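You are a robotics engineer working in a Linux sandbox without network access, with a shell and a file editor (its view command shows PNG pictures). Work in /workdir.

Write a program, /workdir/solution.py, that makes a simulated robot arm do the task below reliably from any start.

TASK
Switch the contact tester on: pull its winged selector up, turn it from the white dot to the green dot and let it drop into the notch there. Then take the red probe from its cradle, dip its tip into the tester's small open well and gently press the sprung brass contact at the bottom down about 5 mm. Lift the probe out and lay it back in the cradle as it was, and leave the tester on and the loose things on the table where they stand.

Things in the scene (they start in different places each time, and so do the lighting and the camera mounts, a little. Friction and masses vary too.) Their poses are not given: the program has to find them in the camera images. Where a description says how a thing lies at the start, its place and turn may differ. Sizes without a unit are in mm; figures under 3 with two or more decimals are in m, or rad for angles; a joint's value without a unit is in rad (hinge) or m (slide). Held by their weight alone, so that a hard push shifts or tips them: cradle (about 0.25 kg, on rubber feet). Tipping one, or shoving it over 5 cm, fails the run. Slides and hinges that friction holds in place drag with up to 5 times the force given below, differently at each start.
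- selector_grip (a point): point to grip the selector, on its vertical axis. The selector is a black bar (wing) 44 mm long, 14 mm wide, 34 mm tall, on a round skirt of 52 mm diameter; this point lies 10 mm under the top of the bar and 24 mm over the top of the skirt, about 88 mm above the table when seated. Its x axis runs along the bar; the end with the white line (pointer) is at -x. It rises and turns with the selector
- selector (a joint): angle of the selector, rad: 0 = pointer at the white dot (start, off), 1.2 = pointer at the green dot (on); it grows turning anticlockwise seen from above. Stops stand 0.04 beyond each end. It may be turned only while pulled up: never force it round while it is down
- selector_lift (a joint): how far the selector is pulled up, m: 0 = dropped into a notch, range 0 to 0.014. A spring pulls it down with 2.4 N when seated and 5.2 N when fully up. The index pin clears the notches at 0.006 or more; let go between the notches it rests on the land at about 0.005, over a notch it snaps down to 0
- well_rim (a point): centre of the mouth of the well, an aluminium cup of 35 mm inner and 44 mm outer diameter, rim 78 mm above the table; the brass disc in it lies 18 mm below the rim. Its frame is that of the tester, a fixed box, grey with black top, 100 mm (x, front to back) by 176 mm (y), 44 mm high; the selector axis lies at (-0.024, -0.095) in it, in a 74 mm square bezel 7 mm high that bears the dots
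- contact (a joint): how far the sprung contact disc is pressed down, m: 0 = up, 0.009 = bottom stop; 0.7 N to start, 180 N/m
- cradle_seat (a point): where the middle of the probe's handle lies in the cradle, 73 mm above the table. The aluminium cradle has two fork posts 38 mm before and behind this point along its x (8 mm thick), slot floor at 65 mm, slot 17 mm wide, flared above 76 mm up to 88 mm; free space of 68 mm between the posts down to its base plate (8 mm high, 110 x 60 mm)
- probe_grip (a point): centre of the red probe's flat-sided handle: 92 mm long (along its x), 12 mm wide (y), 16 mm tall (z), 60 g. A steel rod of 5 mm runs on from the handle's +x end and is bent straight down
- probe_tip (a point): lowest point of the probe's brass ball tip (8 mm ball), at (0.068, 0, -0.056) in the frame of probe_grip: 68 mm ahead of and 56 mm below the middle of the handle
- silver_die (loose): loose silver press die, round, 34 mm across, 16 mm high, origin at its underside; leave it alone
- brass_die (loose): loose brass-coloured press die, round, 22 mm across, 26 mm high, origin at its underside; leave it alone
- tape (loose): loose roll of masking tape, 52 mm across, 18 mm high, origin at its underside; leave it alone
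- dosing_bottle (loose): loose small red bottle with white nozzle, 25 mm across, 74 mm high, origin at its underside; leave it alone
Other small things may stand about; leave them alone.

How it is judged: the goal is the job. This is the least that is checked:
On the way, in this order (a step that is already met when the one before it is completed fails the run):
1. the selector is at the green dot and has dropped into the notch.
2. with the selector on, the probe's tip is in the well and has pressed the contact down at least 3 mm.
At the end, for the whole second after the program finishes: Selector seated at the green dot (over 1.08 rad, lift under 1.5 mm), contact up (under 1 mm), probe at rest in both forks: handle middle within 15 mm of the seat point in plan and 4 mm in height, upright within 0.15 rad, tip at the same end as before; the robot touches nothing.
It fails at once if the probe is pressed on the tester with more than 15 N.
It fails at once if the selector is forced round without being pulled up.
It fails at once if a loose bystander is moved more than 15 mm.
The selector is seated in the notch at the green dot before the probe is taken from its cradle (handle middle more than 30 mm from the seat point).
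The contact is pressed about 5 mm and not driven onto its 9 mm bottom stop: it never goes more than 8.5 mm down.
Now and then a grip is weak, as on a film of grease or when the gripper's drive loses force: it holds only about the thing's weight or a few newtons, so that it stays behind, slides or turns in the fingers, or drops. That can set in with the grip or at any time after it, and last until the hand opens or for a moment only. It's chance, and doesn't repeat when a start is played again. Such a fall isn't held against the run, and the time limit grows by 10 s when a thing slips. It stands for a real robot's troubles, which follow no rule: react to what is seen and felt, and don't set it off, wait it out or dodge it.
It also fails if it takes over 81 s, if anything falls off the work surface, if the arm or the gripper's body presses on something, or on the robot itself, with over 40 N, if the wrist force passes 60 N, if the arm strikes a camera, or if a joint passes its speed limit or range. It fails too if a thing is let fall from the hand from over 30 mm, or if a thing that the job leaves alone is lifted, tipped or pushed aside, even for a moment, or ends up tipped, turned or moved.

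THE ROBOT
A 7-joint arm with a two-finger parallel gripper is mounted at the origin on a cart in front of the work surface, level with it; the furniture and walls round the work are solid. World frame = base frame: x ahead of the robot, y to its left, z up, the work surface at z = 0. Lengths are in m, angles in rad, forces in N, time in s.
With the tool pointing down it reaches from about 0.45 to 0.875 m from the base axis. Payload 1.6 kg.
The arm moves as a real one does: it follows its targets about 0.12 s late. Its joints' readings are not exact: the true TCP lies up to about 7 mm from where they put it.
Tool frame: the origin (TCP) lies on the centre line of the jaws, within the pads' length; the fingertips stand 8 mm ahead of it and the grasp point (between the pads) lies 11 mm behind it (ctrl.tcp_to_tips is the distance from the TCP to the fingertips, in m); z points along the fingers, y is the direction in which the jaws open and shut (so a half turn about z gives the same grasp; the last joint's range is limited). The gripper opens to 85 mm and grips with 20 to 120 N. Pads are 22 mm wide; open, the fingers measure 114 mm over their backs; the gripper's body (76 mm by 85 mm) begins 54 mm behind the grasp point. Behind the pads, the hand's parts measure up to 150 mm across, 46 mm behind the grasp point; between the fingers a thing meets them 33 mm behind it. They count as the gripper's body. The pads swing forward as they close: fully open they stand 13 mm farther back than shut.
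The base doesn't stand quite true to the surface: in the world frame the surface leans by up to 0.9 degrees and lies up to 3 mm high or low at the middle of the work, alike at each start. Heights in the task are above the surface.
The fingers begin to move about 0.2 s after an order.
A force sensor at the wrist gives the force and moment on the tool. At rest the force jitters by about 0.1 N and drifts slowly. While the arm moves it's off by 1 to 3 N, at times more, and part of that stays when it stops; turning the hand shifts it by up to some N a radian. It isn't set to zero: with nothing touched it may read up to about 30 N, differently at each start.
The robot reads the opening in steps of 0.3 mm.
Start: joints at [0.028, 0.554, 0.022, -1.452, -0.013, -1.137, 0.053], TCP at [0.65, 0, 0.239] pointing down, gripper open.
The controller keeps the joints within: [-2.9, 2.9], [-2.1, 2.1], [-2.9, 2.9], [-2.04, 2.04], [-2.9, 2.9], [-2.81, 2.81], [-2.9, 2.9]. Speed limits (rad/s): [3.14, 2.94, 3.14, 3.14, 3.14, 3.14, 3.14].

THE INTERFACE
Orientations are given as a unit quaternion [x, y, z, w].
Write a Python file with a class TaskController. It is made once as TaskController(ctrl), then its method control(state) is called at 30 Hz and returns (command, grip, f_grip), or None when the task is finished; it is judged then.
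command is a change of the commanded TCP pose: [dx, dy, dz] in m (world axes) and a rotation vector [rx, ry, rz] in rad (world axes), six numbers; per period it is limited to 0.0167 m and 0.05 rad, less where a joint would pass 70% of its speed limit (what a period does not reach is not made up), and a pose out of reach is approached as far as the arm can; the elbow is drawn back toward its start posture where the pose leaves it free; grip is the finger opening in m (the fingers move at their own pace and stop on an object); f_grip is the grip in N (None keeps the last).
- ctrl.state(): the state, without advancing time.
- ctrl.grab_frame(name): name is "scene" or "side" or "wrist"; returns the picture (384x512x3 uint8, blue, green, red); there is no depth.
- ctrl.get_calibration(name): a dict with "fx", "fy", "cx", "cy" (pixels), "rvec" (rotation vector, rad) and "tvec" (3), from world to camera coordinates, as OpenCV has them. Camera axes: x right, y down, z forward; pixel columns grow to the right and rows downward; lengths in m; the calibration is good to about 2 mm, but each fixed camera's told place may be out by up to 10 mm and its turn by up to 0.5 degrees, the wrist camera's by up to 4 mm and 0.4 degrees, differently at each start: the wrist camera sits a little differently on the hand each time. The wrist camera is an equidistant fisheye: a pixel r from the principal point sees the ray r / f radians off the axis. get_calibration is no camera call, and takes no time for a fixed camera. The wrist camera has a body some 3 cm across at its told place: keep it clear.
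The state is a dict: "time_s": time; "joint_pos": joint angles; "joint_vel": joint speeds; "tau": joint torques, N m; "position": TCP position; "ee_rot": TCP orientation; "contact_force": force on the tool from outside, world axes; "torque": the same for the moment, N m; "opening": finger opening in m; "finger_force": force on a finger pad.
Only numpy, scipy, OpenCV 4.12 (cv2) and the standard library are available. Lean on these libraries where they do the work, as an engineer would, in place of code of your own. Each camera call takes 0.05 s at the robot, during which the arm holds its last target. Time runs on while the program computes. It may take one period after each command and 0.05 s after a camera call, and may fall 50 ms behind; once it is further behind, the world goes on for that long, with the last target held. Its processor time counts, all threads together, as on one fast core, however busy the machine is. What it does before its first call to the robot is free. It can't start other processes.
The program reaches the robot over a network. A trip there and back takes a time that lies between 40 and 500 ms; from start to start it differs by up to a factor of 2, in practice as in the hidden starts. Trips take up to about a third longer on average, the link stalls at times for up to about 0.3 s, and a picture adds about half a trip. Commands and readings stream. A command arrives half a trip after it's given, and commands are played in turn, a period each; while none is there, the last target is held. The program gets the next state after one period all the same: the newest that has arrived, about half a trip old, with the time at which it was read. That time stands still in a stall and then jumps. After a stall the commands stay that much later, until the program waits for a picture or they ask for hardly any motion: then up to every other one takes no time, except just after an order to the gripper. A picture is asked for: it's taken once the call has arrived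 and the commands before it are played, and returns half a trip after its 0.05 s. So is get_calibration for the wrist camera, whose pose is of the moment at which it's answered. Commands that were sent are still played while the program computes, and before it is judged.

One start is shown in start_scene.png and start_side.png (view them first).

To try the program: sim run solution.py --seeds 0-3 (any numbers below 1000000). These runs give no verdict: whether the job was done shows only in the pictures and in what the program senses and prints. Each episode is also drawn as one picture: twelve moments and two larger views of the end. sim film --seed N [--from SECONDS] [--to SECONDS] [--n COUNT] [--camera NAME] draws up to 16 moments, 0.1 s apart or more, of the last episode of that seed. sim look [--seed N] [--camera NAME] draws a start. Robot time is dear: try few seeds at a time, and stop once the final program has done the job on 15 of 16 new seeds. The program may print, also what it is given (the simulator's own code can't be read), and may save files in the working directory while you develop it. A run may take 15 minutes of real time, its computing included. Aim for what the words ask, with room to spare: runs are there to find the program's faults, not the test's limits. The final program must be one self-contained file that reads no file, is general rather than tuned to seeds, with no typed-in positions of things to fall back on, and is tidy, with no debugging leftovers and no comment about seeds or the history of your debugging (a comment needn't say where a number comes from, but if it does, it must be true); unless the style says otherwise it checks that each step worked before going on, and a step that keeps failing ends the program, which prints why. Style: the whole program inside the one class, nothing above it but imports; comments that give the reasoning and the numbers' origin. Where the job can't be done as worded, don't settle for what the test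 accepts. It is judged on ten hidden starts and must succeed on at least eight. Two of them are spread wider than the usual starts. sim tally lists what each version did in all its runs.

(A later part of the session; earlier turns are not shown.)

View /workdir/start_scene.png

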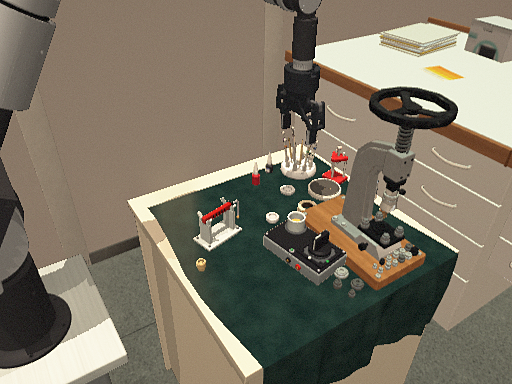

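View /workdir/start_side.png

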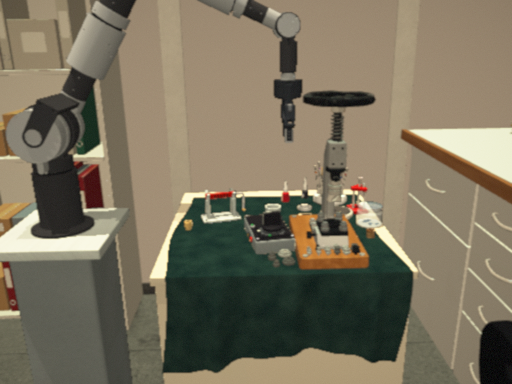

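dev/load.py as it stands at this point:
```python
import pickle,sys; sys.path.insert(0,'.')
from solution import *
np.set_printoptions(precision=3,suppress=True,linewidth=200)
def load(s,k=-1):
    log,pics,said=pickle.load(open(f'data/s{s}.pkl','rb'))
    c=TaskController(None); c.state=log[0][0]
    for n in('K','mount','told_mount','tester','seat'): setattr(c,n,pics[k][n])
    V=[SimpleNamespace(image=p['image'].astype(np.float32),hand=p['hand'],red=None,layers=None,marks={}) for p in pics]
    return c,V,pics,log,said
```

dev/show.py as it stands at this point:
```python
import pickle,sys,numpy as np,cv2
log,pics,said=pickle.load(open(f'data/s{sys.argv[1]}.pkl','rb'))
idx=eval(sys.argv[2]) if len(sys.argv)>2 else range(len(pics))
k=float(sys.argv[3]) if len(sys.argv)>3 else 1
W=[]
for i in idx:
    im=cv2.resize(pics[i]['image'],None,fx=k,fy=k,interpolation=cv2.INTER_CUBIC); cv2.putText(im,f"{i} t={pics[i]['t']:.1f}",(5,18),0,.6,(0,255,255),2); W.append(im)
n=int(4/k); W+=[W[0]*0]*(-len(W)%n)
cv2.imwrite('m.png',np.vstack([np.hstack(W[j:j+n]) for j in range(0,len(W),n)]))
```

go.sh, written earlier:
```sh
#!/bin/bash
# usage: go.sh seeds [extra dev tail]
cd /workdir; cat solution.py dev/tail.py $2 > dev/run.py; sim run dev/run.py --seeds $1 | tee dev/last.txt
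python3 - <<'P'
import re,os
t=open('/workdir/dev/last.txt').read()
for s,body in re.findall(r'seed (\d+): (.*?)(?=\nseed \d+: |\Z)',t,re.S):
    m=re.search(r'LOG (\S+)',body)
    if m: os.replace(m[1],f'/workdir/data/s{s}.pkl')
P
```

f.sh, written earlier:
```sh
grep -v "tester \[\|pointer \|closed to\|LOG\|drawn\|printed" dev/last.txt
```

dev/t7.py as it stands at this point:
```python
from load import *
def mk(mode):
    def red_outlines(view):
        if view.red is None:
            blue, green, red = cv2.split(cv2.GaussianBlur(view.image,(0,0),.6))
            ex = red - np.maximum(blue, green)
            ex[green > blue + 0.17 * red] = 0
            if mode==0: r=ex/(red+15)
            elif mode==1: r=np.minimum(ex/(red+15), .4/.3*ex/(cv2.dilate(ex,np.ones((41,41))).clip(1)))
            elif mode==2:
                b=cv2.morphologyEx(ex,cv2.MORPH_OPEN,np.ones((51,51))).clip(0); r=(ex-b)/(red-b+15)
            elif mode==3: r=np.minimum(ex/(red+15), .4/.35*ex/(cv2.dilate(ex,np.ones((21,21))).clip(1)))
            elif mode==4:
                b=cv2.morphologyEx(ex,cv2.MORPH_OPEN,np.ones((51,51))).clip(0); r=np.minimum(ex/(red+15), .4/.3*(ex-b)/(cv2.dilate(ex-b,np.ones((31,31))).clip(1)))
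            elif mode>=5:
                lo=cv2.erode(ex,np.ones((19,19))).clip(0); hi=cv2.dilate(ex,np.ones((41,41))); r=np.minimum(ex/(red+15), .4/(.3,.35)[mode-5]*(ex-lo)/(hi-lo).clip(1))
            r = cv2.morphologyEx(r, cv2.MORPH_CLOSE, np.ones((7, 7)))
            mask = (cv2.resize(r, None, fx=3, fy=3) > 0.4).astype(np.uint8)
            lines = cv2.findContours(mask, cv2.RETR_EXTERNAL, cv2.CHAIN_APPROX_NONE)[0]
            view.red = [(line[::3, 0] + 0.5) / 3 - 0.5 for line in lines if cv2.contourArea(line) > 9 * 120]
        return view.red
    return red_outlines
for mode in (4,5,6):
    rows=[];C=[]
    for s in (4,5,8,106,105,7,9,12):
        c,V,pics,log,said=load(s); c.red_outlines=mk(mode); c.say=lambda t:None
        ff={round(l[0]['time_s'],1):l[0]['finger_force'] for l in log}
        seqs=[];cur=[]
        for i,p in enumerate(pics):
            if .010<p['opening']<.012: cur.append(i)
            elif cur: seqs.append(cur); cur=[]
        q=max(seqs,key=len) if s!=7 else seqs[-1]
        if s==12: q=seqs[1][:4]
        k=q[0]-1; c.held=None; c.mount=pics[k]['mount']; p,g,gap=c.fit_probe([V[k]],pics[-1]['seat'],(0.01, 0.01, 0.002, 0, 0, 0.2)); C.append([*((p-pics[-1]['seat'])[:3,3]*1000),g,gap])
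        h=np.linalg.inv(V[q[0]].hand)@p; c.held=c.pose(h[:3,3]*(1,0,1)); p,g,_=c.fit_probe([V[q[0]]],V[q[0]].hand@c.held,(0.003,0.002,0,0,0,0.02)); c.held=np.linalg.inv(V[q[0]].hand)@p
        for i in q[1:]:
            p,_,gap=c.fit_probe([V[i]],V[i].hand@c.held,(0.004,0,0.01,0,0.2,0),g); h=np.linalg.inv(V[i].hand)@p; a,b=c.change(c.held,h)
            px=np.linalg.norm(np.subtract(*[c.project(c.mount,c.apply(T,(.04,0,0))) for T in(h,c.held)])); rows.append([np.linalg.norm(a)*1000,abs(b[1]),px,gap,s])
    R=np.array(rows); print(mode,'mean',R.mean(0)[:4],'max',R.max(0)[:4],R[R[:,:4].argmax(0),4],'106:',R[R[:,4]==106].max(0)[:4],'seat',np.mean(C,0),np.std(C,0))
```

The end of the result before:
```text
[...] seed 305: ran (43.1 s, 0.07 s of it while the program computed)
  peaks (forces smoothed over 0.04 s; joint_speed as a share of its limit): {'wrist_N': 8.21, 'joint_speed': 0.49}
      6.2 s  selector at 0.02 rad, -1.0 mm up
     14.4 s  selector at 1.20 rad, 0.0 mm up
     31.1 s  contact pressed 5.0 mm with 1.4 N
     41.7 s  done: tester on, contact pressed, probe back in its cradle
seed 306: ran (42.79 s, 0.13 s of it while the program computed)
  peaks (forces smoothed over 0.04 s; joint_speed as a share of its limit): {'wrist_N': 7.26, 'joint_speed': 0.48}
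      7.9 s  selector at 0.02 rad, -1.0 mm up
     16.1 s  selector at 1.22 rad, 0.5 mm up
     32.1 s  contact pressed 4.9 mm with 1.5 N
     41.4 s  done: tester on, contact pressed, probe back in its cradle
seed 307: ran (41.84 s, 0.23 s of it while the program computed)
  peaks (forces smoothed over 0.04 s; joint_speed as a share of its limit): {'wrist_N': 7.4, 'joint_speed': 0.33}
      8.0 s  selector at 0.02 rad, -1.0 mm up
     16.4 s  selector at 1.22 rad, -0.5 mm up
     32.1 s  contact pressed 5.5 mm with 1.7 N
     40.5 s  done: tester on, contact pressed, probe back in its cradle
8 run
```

```bash
cd /workdir; sim run solution.py --seeds 308-315 | grep -v "drawn\|printed"; sim film --seed 302 --from 33.5 --to 40.9 --n 8 --camera wrist
```

```text
seed 308: ran (36.23 s, 0.12 s of it while the program computed)
  peaks (forces smoothed over 0.04 s; joint_speed as a share of its limit): {'wrist_N': 8.04, 'joint_speed': 0.48}
      6.0 s  selector at 0.04 rad, -0.5 mm up
     13.9 s  selector at 1.16 rad, 0.0 mm up
     26.5 s  contact pressed 5.0 mm with 1.5 N
     34.9 s  done: tester on, contact pressed, probe back in its cradle
seed 309: ran (42.11 s, 0.07 s of it while the program computed)
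  peaks (forces smoothed over 0.04 s; joint_speed as a share of its limit): {'wrist_N': 14.97, 'joint_speed': 0.33}
      7.1 s  selector at 0.04 rad, -1.0 mm up
     15.3 s  selector at 1.20 rad, 0.5 mm up
     32.4 s  contact pressed 5.0 mm with 1.6 N
     40.7 s  done: tester on, contact pressed, probe back in its cradle
seed 310: ran (41.58 s, 0.07 s of it while the program computed)
  peaks (forces smoothed over 0.04 s; joint_speed as a share of its limit): {'wrist_N': 12.16, 'joint_speed': 0.4}
      5.9 s  selector at 0.02 rad, -1.5 mm up
     13.9 s  selector at 1.20 rad, 0.0 mm up
     30.0 s  contact pressed 4.9 mm with 1.7 N
     40.2 s  done: tester on, contact pressed, probe back in its cradle
seed 311: ran (40.48 s, 0.09 s of it while the program computed)
  peaks (forces smoothed over 0.04 s; joint_speed as a share of its limit): {'wrist_N': 12.68, 'joint_speed': 0.32}
      6.9 s  selector at 0.04 rad, 0.0 mm up
     14.8 s  selector at 1.20 rad, -0.5 mm up
     30.5 s  contact pressed 4.9 mm with 1.6 N
     36.6 s  move ended by a force of 5 N
     39.1 s  done: tester on, contact pressed, probe back in its cradle
seed 312: ran (43.34 s, 0.07 s of it while the program computed)
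  peaks (forces smoothed over 0.04 s; joint_speed as a share of its limit): {'wrist_N': 16.02, 'joint_speed': 0.37}
      7.6 s  selector at 0.04 rad, 0.5 mm up
     16.0 s  selector at 1.20 rad, 0.5 mm up
     21.4 s  the probe has slipped 12 mm and 0.00 rad in the fingers
     21.4 s  the grip has gone weak
     34.6 s  contact pressed 5.0 mm with 1.7 N
     39.4 s  move ended by a force of 5 N
     42.0 s  done: tester on, contact pressed, probe back in its cradle
seed 313: ran (40.65 s, 0.23 s of it while the program computed)
  peaks (forces smoothed over 0.04 s; joint_speed as a share of its limit): {'wrist_N': 7.81, 'joint_speed': 0.33}
      6.7 s  selector at 0.04 rad, -0.5 mm up
     14.7 s  selector at 1.20 rad, 0.5 mm up
     29.9 s  contact pressed 4.9 mm with 1.4 N
     39.3 s  done: tester on, contact pressed, probe back in its cradle
seed 314: ran (41.29 s, 0.14 s of it while the program computed)
  peaks (forces smoothed over 0.04 s; joint_speed as a share of its limit): {'wrist_N': 7.68, 'joint_speed': 0.44}
      7.6 s  selector at 0.02 rad, -1.5 mm up
     16.2 s  selector at 1.22 rad, 0.5 mm up
     31.8 s  contact pressed 4.9 mm with 1.5 N
     39.9 s  done: tester on, contact pressed, probe back in its cradle
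seed 315: stopped at 43.49 s: the arm or the gripper's body pressed on something with over 40 N (arm wrist1 on case_press_c3) (43.49 s, 0.09 s of it while the program computed)
  peaks (forces smoothed over 0.04 s; joint_speed as a share of its limit): {'wrist_N': 11.83, 'joint_speed': 0.48}
      6.0 s  selector at 0.06 rad, 1.0 mm up
     13.9 s  selector at 1.18 rad, 1.5 mm up
     29.2 s  contact pressed 5.0 mm with 1.5 N
8 run
picture: /workdir/pics/part_4_302.png
```

```bash
cd /workdir; sim film --seed 315 --from 29 --to 43.4 --n 16 --camera wrist; sim film --seed 315 --from 29 --to 43.4 --n 16 --camera side
```

View /workdir/pics/part_5_315.png

View /workdir/pics/part_6_315.png

View /workdir/pics/part_4_302.png

```text
picture: /workdir/pics/part_5_315.png
picture: /workdir/pics/part_6_315.png
```

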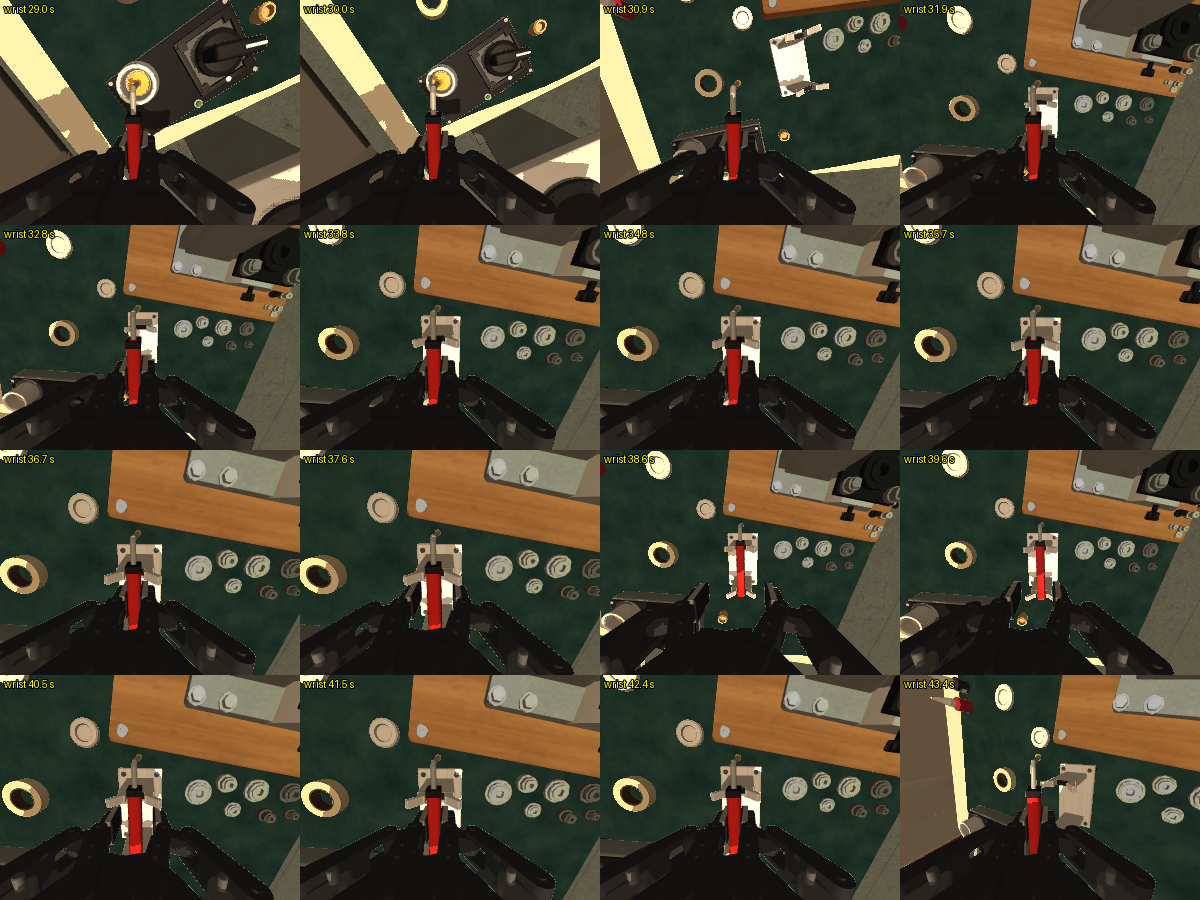

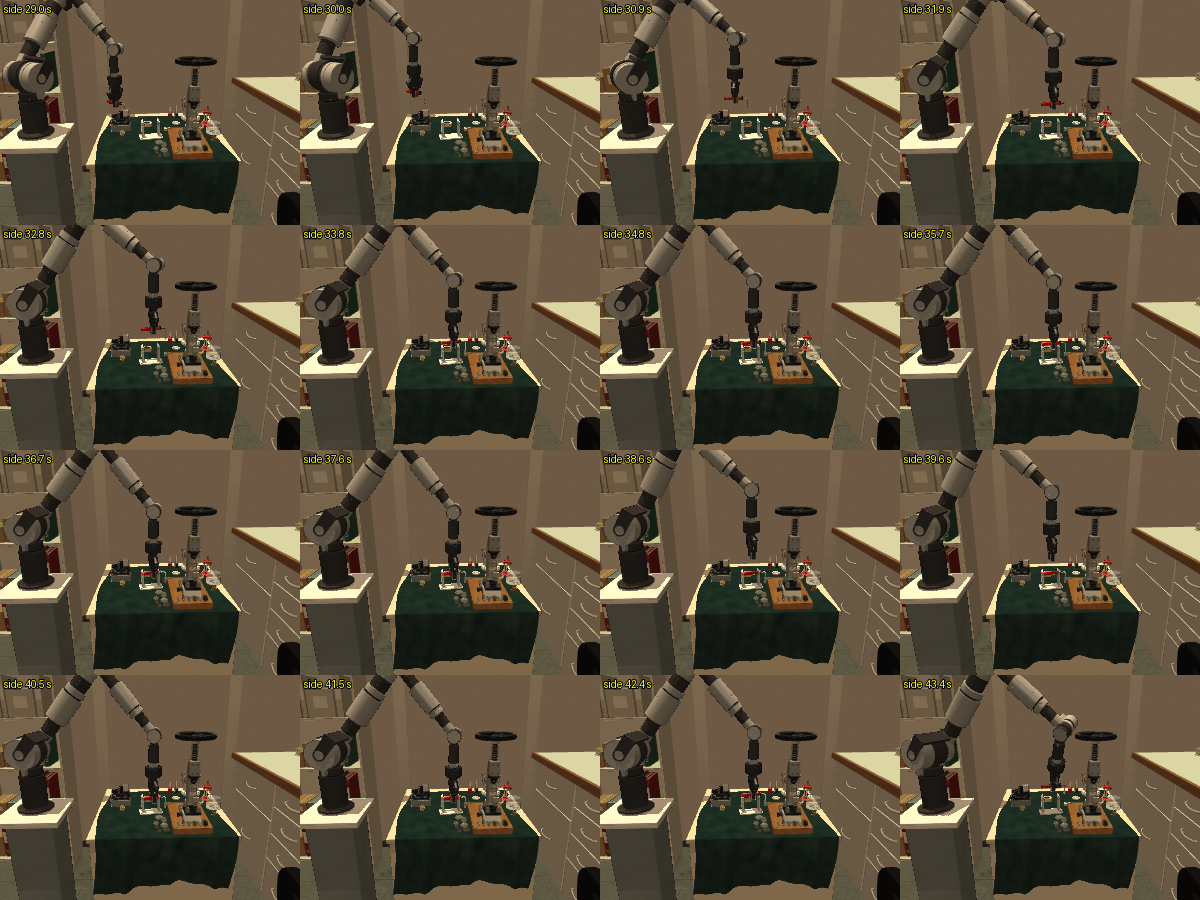

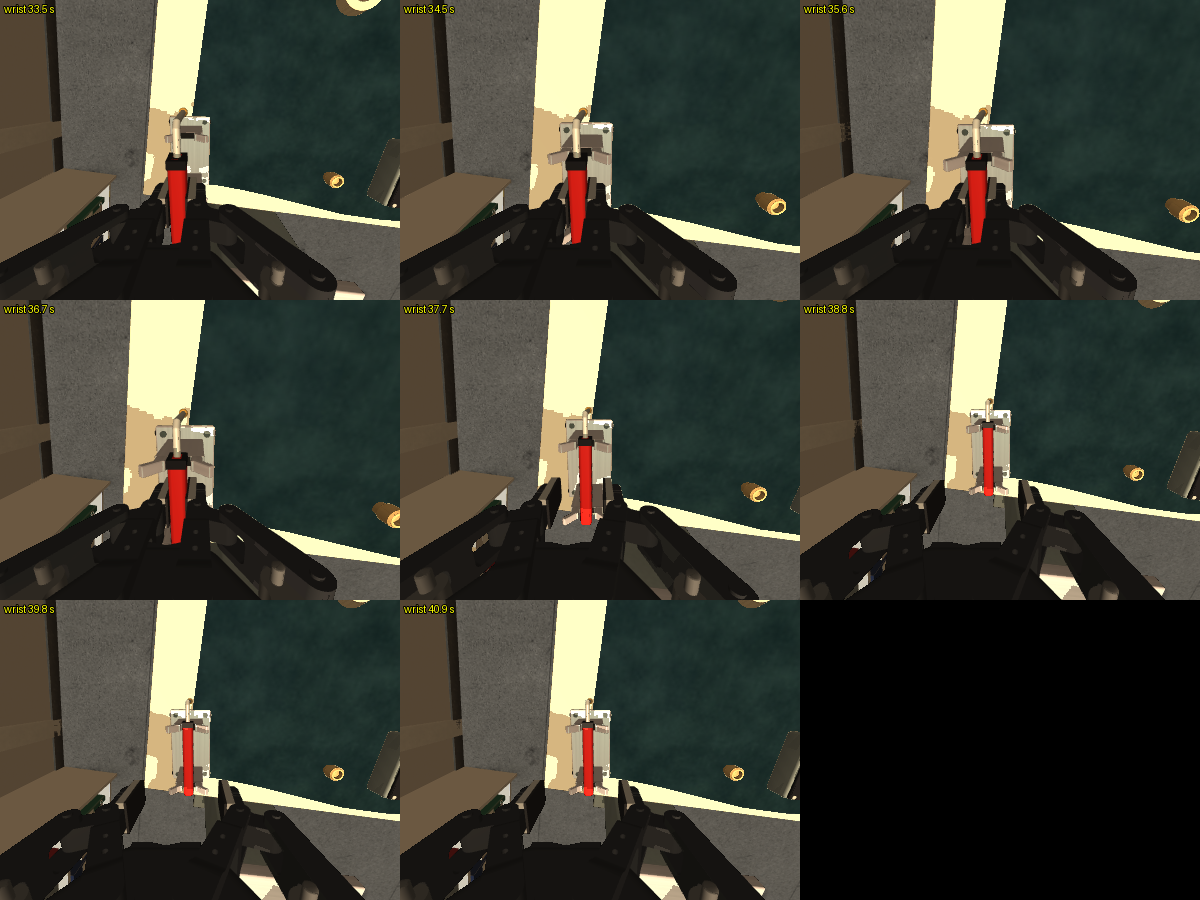

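```bash
cd /workdir; ./go.sh 315 dev/short.py >/dev/null; sh f.sh | tail -8; cat > dev/t8.py <<'E'
from load import *
out=[]
for s in (315,4,105,106,5,18):
    c,V,pics,log,said=load(s); k=[k for k,p in enumerate(pics) if .045<p['opening']<.065][-1]; v=V[k]
    p,g,gap=c.fit_probe([v],c.seat,(0.01, 0.01, 0.002, 0, 0, 0.2))
    print(s,[round(float(c.tip_evidence(v,p@c.pose(turn=(r,0,0)))),2) for r in (0,.1,-.1,.2,-.2,.5,-.5,1.5,-1.5,3.1,-3)], 'rod',[c.sample(v.image[...,j],v,c.apply(p,(.058,0,0)))[0].round() for j in range(3)],'ball',[c.sample(v.image[...,j],v,c.apply(p,(.069,-.003,-.052)))[0].round() for j in range(3)])
    G=[g@c.pose((.003,0,-.004)) for g in c.handle_guesses(V[0],.077,.07)]; print('   survey',[round(float(c.tip_evidence(V[0],g)),2) for g in G])
    L=np.dstack(v.layers)*255
    out.append(np.vstack([cv2.resize(x[60:200,190:290].astype(np.uint8),None,fx=3.3,fy=3.3) for x in (v.image,L)]))
cv2.imwrite('m.png',np.hstack(out))
E
python3 dev/t8.py
```

View /workdir/m.png

```text
     42.8 s     . fit hand [1.  0.  2.4] [ 0.   -0.03  0.  ] g 1.00 gap 0.46
     46.5 s  move ended by a force of 4 N
     46.9 s     . short 2.4
     49.0 s     . fit  [0.3 0.5 0.9] [0. 0. 0.] g 0.92 gap 0.66
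     49.0 s     . roll [ 0.   -0.01  0.18] ev 2.59 2.70
     49.0 s     . fit  [ 0.1 -0.   0.3] [-0.  0.  0.] g 0.92 gap 0.66
     49.0 s  done: tester on, contact pressed, probe back in its cradle
1 run
315 [2.59, 1.9, 2.31, 1.44, 1.12, 1.37, 1.45, 1.2, 2.4, 1.65, 2.3] rod [np.float32(163.0), np.float32(183.0), np.float32(196.0)] ball [np.float32(74.0), np.float32(123.0), np.float32(166.0)]
   survey [2.74, 0.0]
4 [2.1, 2.09, 1.77, 1.62, 1.6, 1.34, 1.42, 1.5, 0.71, 1.64, 2.08] rod [np.float32(251.0), np.float32(251.0), np.float32(254.0)] ball [np.float32(108.0), np.float32(167.0), np.float32(233.0)]
   survey [2.76, 0.05]
105 [2.28, 1.72, 2.01, 0.98, 0.83, 1.17, 0.87, 0.84, 0.73, 1.05, 2.17] rod [np.float32(254.0), np.float32(255.0), np.float32(255.0)] ball [np.float32(89.0), np.float32(217.0), np.float32(252.0)]
   survey [2.65, 0.19]
106 [3.0, 2.39, 2.73, 1.7, 1.53, 1.33, 1.33, 1.33, 2.33, 1.73, 2.95] rod [np.float32(197.0), np.float32(200.0), np.float32(206.0)] ball [np.float32(52.0), np.float32(88.0), np.float32(108.0)]
   survey [2.78, 0.0]
5 [2.89, 2.2, 2.58, 1.42, 1.39, 1.28, 1.3, 1.27, 1.27, 1.45, 2.82] rod [np.float32(228.0), np.float32(233.0), np.float32(232.0)] ball [np.float32(57.0), np.float32(137.0), np.float32(179.0)]
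   survey [2.77, 0.07]
18 [2.98, 2.51, 2.56, 1.65, 1.46, 1.33, 1.33, 1.68, 1.33, 1.67, 2.72] rod [np.float32(94.0), np.float32(99.0), np.float32(99.0)] ball [np.float32(42.0), np.float32(83.0), np.float32(107.0)]
   survey [2.59, 0.98]
```

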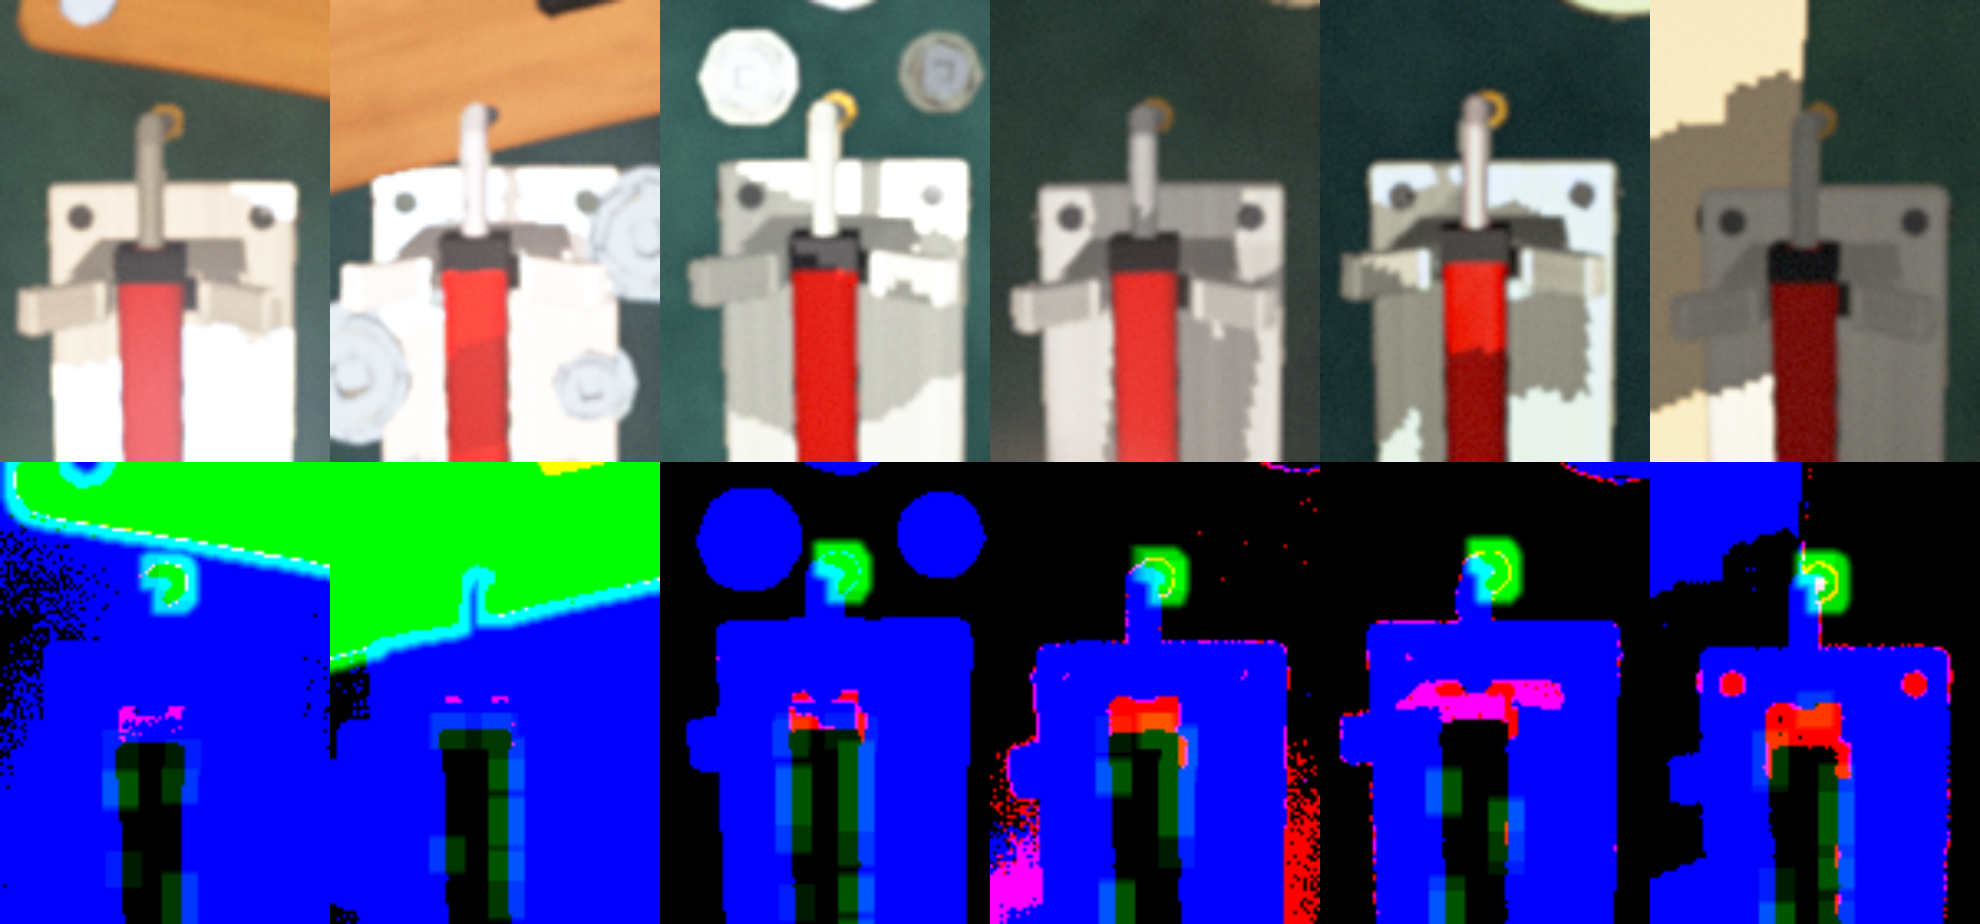

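```bash
cd /workdir; sh f.sh | head -32 | tail -26; python3 - <<'E'
s=open('dev/t7.py').read()
s=s.replace("r=np.minimum(ex/(red+15), .4/(.3,.35)[mode-5]*","r=np.minimum(ex/(red+15)*.4/(.4,.3,.25)[mode-5], .4/(.3,.35,.35)[mode-5]*").replace("(4,5,6)","(5,6,7)").replace("(4,5,8,106,","(315,4,5,8,106,")
s=s.replace("np.std(C,0))","np.std(C,0),np.max(C,0))")
open('dev/t7.py','w').write(s)
E
python3 dev/t7.py;  python3 dev/show.py 315 "range(5,min(len(pics),21))"
```

View /workdir/m.png

```text
     13.9 s  selector at 1.18 rad, 1.5 mm up
     16.9 s     . fit  [1.7 0.9 1.5] [-0. -0.  0.] g 0.93 gap 0.71
     20.3 s     . fit hand [-0.6  0.3  0. ] [ 0.  0. -0.] g 1.02 gap 0.29
     20.9 s     . fit hand [-0.2  0.  -0. ] [ 0.  0. -0.] g 1.02 gap 0.42
     20.9 s  ** WEAK True 25.8
     21.4 s  ** WEAK False 0.0
     21.5 s  the probe has dropped out of the fingers
     27.0 s     . fit  [ 2.6 -0.   0.5] [0. 0. 0.] g 0.91 gap 0.48
     27.0 s     . roll [0.   0.   0.18] ev 2.60 2.70
     27.0 s     . fit  [3.9 0.1 0.4] [0. 0. 0.] g 0.91 gap 0.47
     27.0 s     . roll [-2.6   0.   -2.96] ev 0.48 2.70
     27.0 s     . fit  [-0.  0.  0.] [ 0. -0. -0.] g 0.91 gap 0.48
     27.0 s  probe found at [ 0.574 -0.062  0.075]
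     30.4 s     . fit hand [-1.3 -0.   0. ] [0. 0. 0.] g 1.00 gap 0.29
     31.0 s     . fit hand [-0.2 -0.   0. ] [ 0.    0.01 -0.  ] g 1.00 gap 0.36
     32.2 s     . fit hand [-0.1  0.   0.2] [ 0. -0.  0.] g 1.00 gap 0.35
     34.3 s     . fit hand [ 0.4  0.  -0.7] [ 0.   -0.03  0.  ] g 1.00 gap 0.30
     39.1 s     . fit hand [1.4 0.  1.5] [ 0.   -0.05  0.  ] g 1.00 gap 0.28
     39.1 s  contact pressed 4.6 mm with 1.6 N
     39.1 s     . end -6.3 r 0.419
     42.8 s     . fit hand [1.  0.  2.4] [ 0.   -0.03  0.  ] g 1.00 gap 0.46
     46.5 s  move ended by a force of 4 N
     46.9 s     . short 2.4
     49.0 s     . fit  [0.3 0.5 0.9] [0. 0. 0.] g 0.92 gap 0.66
     49.0 s     . roll [ 0.   -0.01  0.18] ev 2.59 2.70
     49.0 s     . fit  [ 0.1 -0.   0.3] [-0.  0.  0.] g 0.92 gap 0.66
5 mean [0.496 0.02  0.498 0.444] max [2.192 0.066 2.731 0.816] [106. 106. 106.   4.] 106: [2.192 0.066 2.731 0.79 ] seat [0.58  0.227 0.506 0.955 0.331] [1.202 0.316 0.335 0.019 0.082] [3.933 0.736 1.23  0.988 0.474]
6 mean [0.398 0.014 0.371 0.4  ] max [1.629 0.049 1.739 0.716] [106.   7. 106.   4.] 106: [1.629 0.038 1.739 0.535] seat [0.552 0.26  0.407 0.956 0.286] [1.176 0.32  0.447 0.022 0.104] [3.791 0.765 1.475 0.995 0.487]
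7 mean [0.393 0.014 0.367 0.399] max [1.629 0.049 1.739 0.727] [106.   7. 106.   4.] 106: [1.629 0.038 1.739 0.535] seat [0.553 0.26  0.408 0.956 0.285] [1.176 0.319 0.453 0.023 0.105] [3.791 0.765 1.499 0.995 0.487]
```

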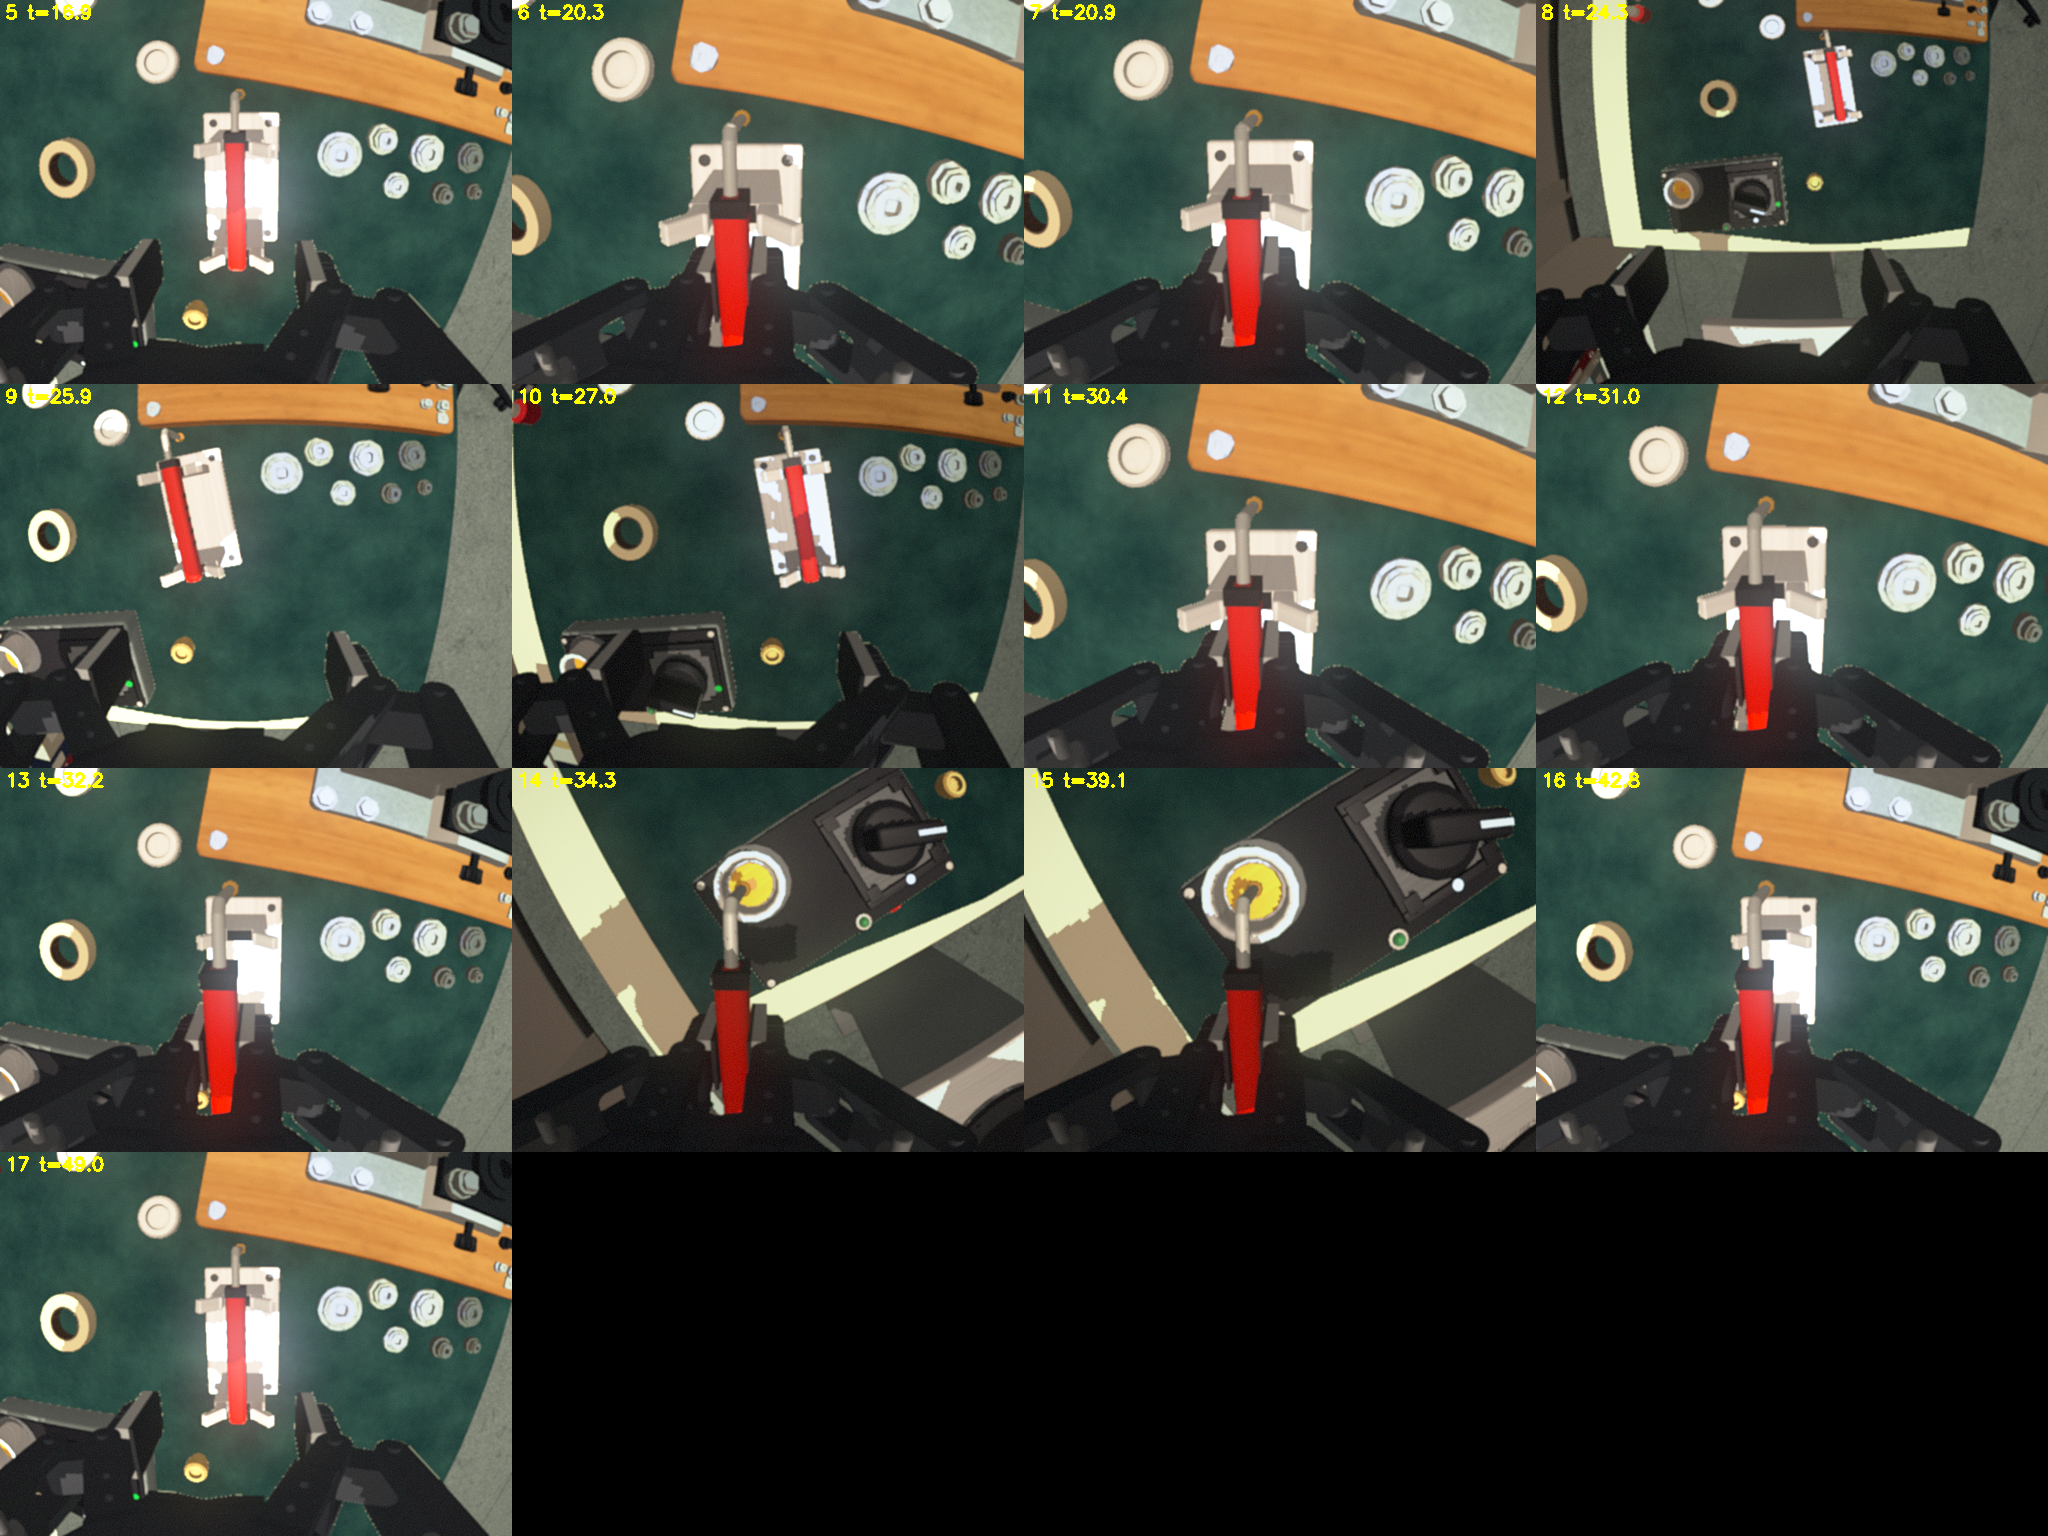

